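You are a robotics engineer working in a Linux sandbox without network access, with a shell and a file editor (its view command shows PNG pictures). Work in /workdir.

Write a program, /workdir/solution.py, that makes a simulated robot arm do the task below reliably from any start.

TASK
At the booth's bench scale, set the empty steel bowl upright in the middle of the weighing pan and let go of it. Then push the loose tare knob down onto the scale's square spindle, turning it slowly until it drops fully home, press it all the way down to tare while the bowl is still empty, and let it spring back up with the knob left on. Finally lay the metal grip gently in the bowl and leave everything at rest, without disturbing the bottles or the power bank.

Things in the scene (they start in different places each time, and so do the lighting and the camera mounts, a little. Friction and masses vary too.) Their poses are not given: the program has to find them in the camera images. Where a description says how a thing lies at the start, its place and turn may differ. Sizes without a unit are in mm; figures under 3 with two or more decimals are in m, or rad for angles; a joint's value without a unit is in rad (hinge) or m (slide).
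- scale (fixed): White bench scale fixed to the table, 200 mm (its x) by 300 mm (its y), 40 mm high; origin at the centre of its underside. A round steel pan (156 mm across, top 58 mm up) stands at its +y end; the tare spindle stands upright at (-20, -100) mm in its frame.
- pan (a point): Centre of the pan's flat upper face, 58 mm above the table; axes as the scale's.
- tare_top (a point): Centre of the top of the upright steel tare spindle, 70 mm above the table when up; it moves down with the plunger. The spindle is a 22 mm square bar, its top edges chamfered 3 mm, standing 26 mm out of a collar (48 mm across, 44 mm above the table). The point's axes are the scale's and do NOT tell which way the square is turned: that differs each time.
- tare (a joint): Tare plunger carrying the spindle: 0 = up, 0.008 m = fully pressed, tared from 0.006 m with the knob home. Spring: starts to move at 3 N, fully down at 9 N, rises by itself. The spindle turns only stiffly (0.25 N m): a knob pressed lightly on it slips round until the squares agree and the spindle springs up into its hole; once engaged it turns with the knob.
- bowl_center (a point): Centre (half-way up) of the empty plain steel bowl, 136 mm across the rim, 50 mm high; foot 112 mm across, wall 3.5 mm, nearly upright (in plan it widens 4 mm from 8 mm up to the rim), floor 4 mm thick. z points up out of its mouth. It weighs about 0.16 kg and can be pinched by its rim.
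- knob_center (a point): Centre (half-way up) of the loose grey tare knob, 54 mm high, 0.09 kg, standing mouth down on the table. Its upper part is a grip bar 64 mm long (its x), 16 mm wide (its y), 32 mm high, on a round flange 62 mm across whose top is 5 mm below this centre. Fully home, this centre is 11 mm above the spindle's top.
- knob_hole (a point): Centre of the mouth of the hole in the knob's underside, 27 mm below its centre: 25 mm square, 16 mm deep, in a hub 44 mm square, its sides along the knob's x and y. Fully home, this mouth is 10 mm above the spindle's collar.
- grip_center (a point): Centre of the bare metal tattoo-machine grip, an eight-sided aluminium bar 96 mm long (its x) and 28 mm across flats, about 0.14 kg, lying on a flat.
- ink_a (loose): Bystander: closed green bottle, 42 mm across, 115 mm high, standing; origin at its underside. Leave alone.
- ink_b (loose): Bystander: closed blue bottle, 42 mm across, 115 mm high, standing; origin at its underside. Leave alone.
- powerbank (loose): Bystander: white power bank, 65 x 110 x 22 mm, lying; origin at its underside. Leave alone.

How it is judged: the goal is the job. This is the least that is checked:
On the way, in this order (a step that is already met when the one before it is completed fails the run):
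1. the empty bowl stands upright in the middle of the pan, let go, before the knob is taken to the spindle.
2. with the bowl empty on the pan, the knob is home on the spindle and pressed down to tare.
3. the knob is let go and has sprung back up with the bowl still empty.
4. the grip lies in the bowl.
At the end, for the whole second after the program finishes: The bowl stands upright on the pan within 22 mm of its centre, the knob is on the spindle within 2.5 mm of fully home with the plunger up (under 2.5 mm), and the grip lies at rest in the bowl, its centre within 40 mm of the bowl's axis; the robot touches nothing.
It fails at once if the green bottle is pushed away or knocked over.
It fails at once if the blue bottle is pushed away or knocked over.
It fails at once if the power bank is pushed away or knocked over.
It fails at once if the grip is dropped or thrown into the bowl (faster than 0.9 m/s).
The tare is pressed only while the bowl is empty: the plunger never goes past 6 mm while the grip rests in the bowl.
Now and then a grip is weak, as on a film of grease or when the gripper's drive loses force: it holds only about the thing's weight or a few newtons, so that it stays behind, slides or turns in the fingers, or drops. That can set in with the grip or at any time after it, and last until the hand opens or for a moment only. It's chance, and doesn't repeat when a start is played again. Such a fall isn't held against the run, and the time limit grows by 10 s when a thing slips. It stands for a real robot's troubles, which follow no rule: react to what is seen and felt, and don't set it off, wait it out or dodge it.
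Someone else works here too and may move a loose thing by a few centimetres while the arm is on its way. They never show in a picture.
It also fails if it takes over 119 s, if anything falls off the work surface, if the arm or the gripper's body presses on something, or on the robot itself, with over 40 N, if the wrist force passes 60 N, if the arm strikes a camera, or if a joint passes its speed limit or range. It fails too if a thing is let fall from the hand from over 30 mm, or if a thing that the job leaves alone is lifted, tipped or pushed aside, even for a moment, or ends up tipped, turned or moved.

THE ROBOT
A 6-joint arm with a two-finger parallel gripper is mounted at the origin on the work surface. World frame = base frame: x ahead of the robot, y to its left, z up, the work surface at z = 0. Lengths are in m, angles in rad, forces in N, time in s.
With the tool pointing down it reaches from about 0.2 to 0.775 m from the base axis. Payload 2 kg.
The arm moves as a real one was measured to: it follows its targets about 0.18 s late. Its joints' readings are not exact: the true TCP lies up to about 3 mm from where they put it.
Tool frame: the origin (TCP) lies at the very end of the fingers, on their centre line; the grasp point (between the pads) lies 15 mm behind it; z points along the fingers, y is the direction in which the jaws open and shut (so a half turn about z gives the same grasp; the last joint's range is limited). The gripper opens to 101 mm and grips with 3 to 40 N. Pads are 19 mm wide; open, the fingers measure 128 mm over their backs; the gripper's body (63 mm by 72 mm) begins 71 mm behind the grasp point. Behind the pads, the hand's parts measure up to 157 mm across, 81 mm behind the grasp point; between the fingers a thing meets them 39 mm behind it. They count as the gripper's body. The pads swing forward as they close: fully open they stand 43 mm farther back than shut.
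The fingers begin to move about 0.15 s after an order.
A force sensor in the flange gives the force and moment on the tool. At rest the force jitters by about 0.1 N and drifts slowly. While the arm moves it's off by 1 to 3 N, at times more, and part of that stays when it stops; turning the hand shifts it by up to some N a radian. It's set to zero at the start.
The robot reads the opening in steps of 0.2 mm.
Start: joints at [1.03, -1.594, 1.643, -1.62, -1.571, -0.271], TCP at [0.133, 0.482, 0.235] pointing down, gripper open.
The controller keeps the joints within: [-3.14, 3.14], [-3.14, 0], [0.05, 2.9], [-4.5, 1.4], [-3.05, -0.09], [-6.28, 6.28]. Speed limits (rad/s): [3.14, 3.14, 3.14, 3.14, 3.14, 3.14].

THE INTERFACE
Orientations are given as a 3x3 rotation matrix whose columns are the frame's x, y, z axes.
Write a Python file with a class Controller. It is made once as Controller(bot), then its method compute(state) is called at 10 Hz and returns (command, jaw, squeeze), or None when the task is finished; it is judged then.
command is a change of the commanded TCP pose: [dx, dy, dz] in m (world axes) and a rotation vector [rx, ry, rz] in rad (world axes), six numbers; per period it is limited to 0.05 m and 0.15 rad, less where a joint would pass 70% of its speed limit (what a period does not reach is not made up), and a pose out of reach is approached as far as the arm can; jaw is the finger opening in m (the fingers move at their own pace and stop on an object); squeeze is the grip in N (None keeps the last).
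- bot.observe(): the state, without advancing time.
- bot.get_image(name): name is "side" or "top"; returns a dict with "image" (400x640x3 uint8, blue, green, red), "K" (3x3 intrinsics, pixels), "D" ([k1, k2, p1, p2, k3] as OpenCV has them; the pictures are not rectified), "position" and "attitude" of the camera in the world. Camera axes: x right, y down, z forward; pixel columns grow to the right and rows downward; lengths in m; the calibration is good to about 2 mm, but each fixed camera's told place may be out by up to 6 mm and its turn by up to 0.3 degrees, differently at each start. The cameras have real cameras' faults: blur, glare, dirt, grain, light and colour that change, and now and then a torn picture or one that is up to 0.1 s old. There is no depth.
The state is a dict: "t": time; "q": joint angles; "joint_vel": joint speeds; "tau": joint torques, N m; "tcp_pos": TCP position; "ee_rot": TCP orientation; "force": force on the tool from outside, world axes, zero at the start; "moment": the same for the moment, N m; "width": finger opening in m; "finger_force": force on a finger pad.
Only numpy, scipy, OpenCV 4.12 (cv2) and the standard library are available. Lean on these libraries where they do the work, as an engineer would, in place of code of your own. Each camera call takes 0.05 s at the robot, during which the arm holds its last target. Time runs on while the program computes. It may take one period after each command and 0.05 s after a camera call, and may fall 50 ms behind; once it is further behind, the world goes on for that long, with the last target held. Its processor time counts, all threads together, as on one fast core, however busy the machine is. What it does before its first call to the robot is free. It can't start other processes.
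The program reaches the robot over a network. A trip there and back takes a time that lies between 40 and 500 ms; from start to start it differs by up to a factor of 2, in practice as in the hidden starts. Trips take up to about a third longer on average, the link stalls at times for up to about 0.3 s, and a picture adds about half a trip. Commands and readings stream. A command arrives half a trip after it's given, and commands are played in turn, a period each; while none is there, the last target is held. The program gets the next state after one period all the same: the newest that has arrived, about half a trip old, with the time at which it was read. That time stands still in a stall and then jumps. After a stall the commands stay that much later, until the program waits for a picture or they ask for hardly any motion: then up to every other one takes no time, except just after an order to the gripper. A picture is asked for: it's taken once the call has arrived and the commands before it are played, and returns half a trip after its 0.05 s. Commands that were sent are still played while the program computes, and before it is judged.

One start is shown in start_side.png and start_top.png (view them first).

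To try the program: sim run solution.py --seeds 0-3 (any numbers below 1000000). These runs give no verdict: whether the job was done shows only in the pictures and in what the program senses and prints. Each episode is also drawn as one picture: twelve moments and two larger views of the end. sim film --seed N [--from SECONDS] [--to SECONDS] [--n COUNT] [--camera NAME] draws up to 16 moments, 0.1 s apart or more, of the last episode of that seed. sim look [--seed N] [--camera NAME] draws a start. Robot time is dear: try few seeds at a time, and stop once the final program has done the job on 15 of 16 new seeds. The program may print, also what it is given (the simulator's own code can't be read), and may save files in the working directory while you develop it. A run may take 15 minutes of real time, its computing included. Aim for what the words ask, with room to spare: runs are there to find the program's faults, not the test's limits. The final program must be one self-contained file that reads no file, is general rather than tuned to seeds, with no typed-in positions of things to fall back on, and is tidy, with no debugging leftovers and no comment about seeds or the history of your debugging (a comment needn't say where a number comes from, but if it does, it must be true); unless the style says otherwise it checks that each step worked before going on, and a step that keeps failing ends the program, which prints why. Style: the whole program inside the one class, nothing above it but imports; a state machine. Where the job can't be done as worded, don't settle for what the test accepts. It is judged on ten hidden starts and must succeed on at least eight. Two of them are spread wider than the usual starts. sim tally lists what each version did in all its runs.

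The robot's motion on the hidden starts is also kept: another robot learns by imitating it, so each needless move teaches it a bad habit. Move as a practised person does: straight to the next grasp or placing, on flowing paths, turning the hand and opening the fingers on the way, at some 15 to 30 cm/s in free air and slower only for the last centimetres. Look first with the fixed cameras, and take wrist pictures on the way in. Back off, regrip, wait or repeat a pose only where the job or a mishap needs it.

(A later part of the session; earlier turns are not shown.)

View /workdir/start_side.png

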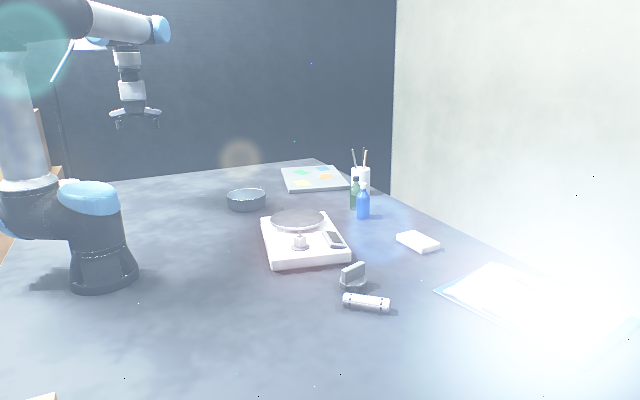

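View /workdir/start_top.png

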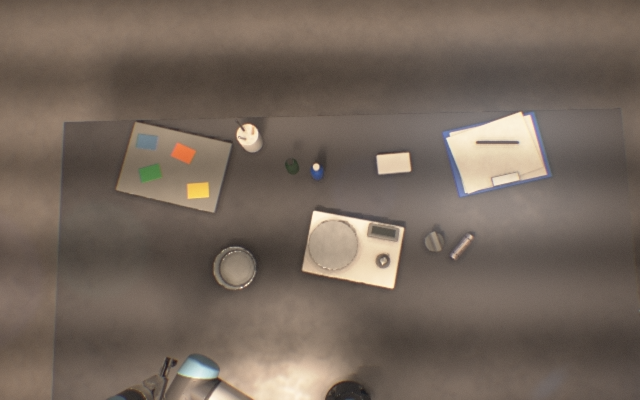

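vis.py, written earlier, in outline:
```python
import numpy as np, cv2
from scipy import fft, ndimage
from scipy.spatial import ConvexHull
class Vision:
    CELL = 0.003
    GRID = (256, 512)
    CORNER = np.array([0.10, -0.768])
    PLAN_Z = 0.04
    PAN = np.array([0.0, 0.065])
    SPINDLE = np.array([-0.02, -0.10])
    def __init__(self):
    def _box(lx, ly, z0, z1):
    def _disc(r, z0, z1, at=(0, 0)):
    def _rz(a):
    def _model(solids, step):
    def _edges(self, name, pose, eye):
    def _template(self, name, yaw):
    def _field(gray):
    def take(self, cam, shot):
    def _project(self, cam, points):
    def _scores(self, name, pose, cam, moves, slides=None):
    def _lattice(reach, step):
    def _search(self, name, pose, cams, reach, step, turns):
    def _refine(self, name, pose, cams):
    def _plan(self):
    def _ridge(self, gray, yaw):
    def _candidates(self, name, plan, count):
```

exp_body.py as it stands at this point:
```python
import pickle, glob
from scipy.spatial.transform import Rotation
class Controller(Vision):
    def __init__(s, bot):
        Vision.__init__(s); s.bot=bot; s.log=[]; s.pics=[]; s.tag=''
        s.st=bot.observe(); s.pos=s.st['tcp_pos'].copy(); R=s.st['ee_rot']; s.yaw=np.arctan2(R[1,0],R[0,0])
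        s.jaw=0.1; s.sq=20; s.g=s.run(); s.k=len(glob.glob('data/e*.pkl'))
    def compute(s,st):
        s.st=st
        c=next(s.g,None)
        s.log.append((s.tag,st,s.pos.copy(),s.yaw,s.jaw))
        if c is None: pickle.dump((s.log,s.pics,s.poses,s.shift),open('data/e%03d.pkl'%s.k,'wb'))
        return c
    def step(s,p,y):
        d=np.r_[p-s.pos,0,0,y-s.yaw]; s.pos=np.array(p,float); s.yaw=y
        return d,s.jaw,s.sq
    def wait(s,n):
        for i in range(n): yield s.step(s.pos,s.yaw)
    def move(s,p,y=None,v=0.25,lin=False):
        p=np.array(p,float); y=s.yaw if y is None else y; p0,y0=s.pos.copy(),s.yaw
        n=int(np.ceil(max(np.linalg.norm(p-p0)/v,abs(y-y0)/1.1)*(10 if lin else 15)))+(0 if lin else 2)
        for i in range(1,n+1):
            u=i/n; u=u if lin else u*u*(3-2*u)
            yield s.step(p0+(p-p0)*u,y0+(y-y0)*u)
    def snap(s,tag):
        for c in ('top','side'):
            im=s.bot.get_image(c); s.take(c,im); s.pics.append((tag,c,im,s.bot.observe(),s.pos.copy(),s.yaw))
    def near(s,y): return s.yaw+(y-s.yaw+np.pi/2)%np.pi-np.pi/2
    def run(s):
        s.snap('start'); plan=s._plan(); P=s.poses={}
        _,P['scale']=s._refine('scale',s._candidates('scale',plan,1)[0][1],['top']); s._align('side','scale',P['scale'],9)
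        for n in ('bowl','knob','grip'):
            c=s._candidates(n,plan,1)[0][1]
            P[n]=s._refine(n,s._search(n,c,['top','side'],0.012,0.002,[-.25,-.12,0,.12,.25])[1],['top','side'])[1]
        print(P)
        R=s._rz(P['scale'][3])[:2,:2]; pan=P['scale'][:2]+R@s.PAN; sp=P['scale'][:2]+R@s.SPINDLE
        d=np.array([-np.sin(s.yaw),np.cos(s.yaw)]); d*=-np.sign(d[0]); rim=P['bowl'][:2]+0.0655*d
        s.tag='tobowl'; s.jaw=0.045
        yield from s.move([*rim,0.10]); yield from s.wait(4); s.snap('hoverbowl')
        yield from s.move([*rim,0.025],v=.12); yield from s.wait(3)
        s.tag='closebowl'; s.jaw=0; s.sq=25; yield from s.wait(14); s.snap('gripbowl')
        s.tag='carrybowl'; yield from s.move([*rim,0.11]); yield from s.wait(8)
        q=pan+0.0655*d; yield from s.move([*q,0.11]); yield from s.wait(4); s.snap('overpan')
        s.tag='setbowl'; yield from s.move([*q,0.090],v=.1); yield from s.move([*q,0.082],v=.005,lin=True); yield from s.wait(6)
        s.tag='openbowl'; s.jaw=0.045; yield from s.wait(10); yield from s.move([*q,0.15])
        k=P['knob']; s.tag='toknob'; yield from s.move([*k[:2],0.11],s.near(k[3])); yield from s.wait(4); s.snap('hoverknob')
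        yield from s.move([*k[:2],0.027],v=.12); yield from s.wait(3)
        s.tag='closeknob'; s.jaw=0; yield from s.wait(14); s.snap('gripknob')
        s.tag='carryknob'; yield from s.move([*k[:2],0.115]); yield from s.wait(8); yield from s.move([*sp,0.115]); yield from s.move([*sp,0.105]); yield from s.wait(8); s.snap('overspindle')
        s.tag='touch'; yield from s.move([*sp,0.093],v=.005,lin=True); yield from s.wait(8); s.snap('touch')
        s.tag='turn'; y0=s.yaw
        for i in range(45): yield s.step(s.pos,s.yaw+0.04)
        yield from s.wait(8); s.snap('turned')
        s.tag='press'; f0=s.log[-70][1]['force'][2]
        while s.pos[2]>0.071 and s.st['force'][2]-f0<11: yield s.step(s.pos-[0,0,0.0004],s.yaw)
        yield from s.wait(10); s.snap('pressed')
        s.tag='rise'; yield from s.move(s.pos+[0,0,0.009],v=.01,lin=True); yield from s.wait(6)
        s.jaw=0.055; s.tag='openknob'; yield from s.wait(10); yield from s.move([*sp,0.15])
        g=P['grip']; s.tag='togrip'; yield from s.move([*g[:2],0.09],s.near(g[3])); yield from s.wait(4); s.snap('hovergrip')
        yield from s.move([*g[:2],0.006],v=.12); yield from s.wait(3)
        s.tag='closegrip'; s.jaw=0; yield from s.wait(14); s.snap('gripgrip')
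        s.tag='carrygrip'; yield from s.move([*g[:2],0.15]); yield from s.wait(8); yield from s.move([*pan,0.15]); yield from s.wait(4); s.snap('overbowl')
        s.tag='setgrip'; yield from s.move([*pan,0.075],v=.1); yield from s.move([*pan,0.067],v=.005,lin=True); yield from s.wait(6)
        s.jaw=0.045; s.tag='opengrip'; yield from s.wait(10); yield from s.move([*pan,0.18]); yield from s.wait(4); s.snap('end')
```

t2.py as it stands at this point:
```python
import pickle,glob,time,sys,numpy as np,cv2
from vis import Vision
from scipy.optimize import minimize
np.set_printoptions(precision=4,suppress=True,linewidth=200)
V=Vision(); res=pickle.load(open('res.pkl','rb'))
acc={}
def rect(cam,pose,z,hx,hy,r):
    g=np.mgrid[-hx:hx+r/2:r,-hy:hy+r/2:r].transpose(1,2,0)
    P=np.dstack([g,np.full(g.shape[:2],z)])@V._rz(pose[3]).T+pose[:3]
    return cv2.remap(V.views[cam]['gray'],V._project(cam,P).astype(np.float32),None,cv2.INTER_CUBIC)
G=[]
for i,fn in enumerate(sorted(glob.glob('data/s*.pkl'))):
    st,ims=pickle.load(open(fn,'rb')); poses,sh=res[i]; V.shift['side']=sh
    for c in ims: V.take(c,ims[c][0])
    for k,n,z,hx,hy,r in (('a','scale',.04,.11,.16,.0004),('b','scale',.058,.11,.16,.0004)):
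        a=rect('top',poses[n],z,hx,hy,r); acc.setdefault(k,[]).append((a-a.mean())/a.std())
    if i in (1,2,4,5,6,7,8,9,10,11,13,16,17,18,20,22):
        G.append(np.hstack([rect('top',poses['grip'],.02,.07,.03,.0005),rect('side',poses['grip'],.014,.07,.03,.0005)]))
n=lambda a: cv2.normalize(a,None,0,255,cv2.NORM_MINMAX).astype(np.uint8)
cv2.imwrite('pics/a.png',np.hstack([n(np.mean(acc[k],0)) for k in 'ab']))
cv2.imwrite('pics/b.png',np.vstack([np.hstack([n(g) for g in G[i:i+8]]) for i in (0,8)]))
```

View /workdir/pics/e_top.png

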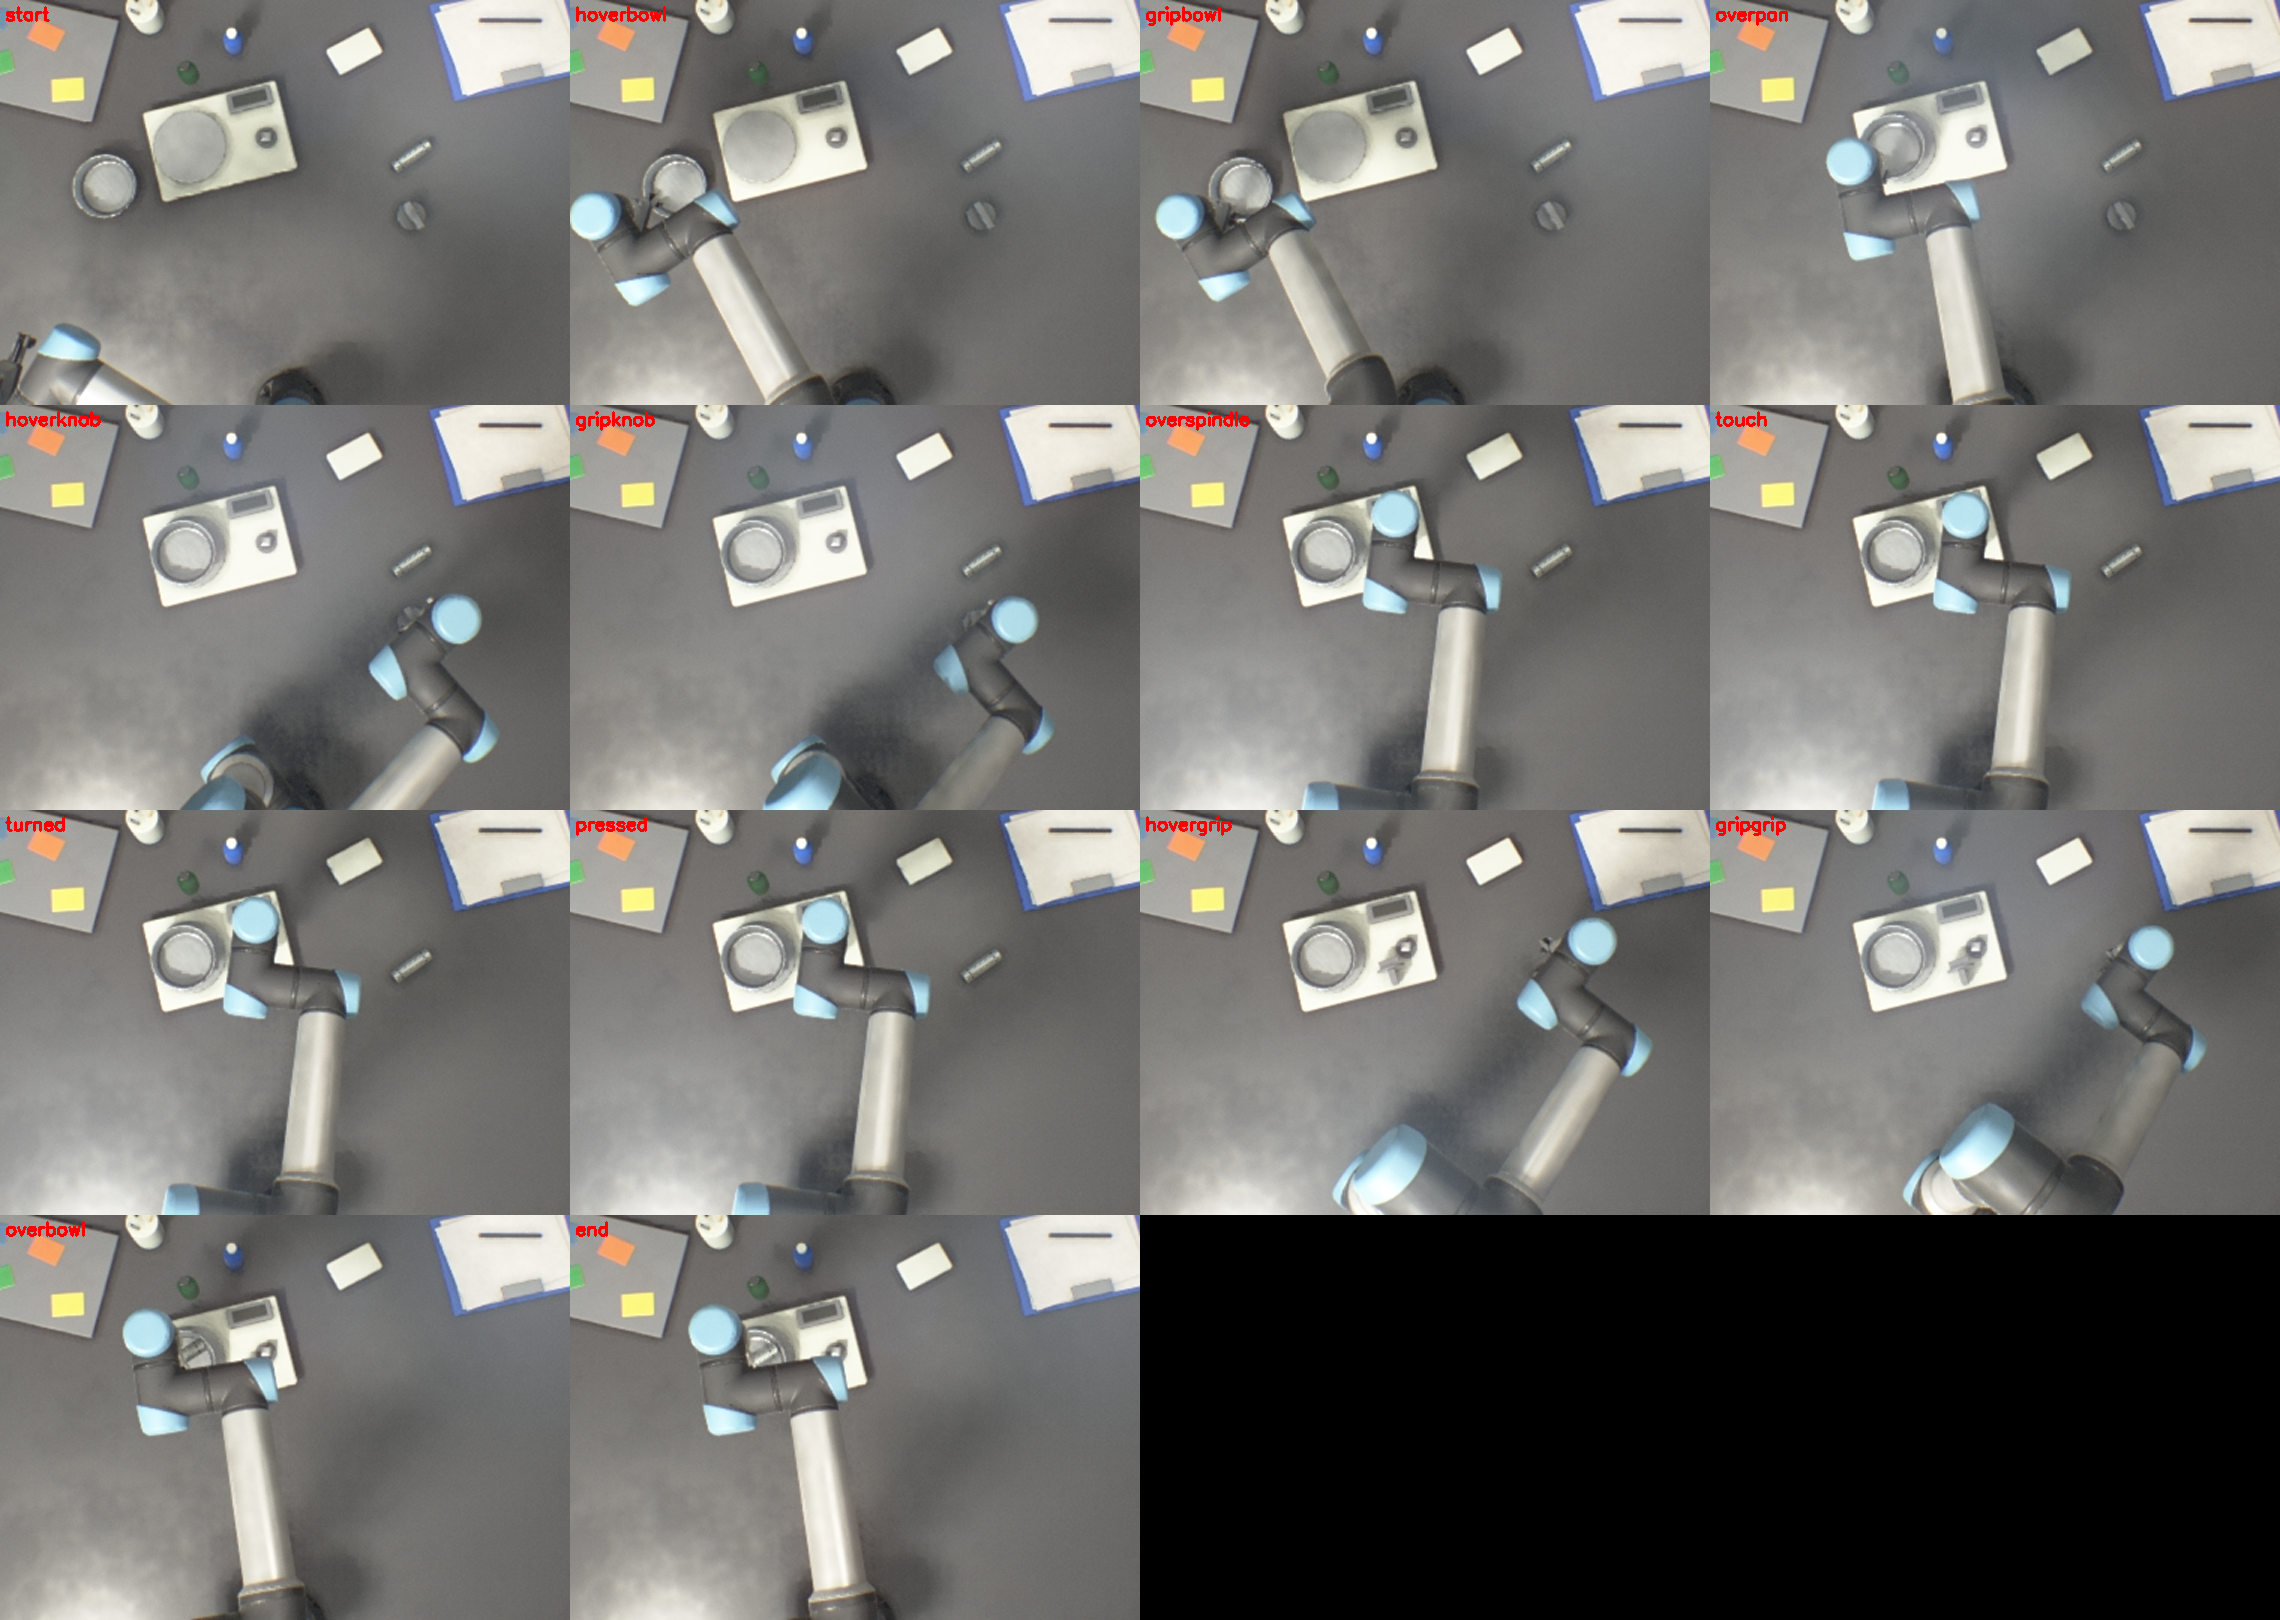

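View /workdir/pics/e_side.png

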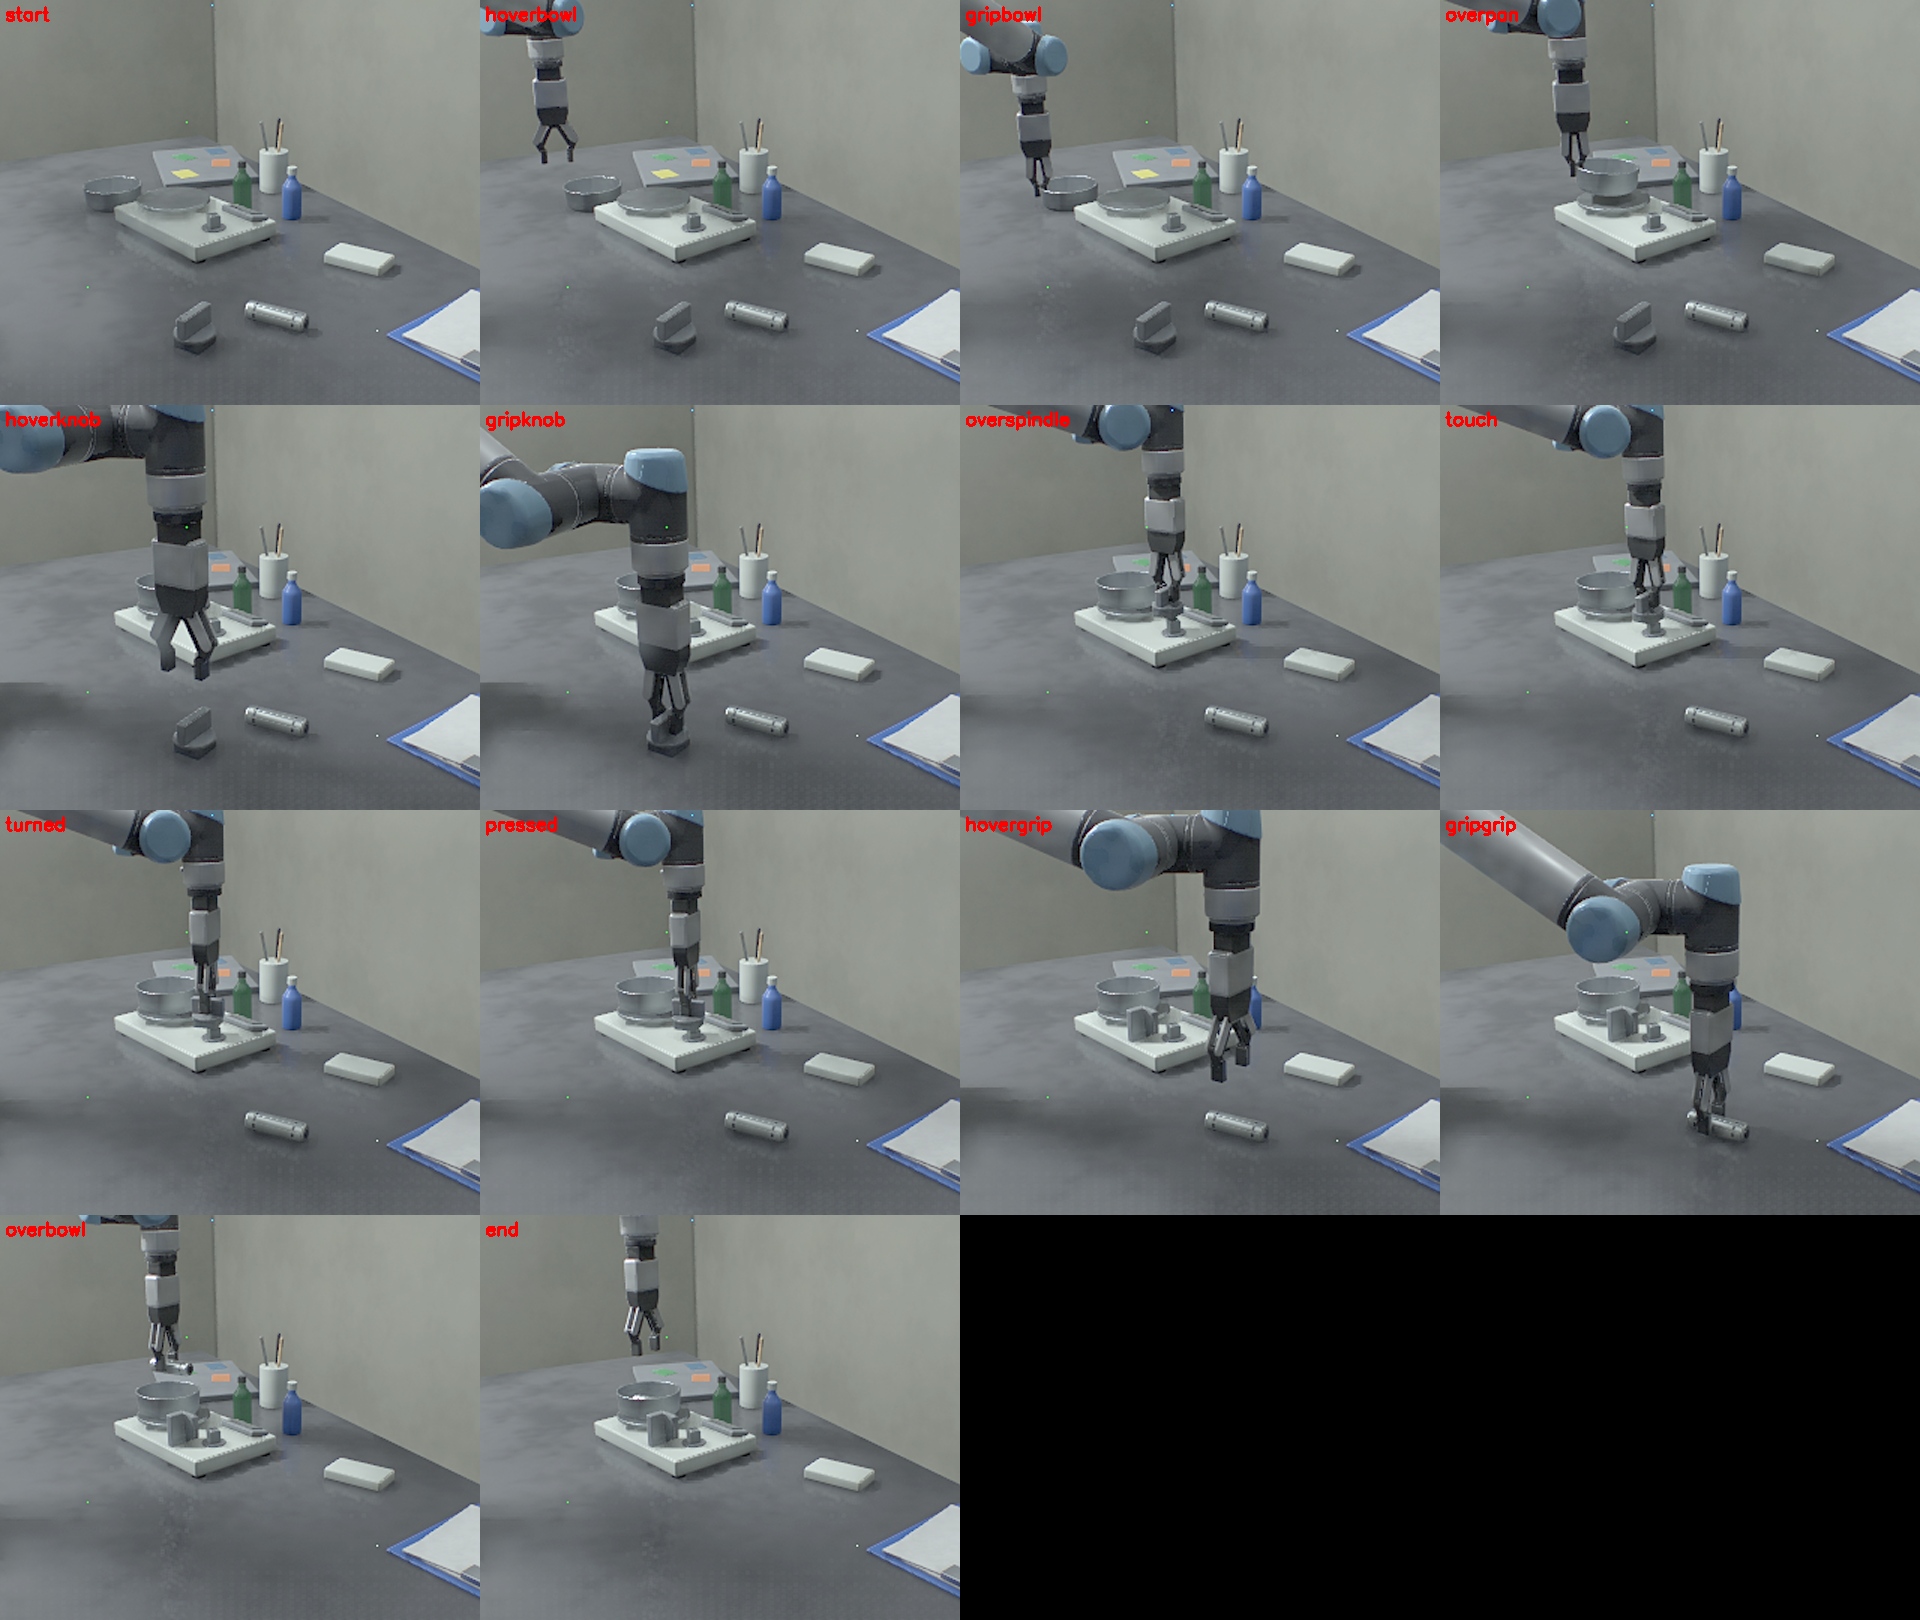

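```bash
cd /workdir; cat > e2.py <<'E'
import pickle,numpy as np,cv2,sys
from vis import Vision
np.set_printoptions(precision=4,suppress=True,linewidth=200)
log,pics,poses,shift=pickle.load(open('data/e000.pkl','rb'))
def fk(q):
    d=[.1625,0,0,.1333,.0997,.0996];a=[0,-.425,-.3922,0,0,0];al=[np.pi/2,0,0,np.pi/2,-np.pi/2,0]
    T=np.diag([-1.,-1,1,1])
    for i in range(6):
        c,s,ca,sa=np.cos(q[i]),np.sin(q[i]),np.cos(al[i]),np.sin(al[i])
        T=T@np.array([[c,-s*ca,s*sa,a[i]*c],[s,c*ca,-c*sa,a[i]*s],[0,sa,ca,d[i]],[0,0,0,1]])
    return T
for i in (0,200,400): print(fk(log[i][1]['q'])[:3,3]-log[i][1]['tcp_pos'])
V=Vision(); T=[]
for tag,cam,im,st,p,y in pics:
    if cam!='side' or tag not in('start','gripbowl','hoverknob','gripknob','overspindle','turned','gripgrip'): continue
    V.take(cam,im); p=st['tcp_pos']; v=p-im['position']; u=np.array([v[1],-v[0],0]); u/=np.linalg.norm(u)
    g=np.mgrid[0.48:-0.06:-0.0005,-0.07:0.07:0.0005].transpose(1,2,0)
    P=p+g[...,:1]*[0,0,1]+g[...,1:]*u
    a=cv2.remap(im['image'],V._project(cam,P).astype(np.float32),None,cv2.INTER_CUBIC); a=(255*(a/255.)**.6).astype(np.uint8)
    for z in range(0,480,20): cv2.line(a,(0,960-2*z),(12,960-2*z),(0,0,255)); cv2.putText(a,str(z),(13,964-2*z),0,.35,(0,0,255))
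    a[::4,140]=(0,0,255); T.append(a); print(tag,p,y,np.arctan2(v[1],v[0]))
cv2.imwrite('pics/a.png',np.hstack(T))
E
python3 e2.py
```

View /workdir/pics/a.png

```text
[ 0.0005 -0.0004  0.2334]
[-0.0007 -0.0002  0.2333]
[-0.0003 -0.0007  0.2333]
start [0.1333 0.4819 0.235 ] 1.3009919999990298 1.5504398209301962
gripbowl [0.4109 0.4182 0.0256] 1.3009919999990298 1.3617764860849482
hoverknob [ 0.399 -0.264  0.11 ] 0.5485987755982986 1.2040730585568662
gripknob [ 0.3991 -0.2641  0.0272] 0.5485987755982986 1.2038798160868938
overspindle [0.5726 0.0501 0.1049] 0.5485987755982986 1.1622935036745654
turned [0.5729 0.05   0.0934] 2.3485987755983 1.162017478893311
gripgrip [ 0.5325 -0.2692  0.0063] 2.0943951023931953 1.0598002367562802
```

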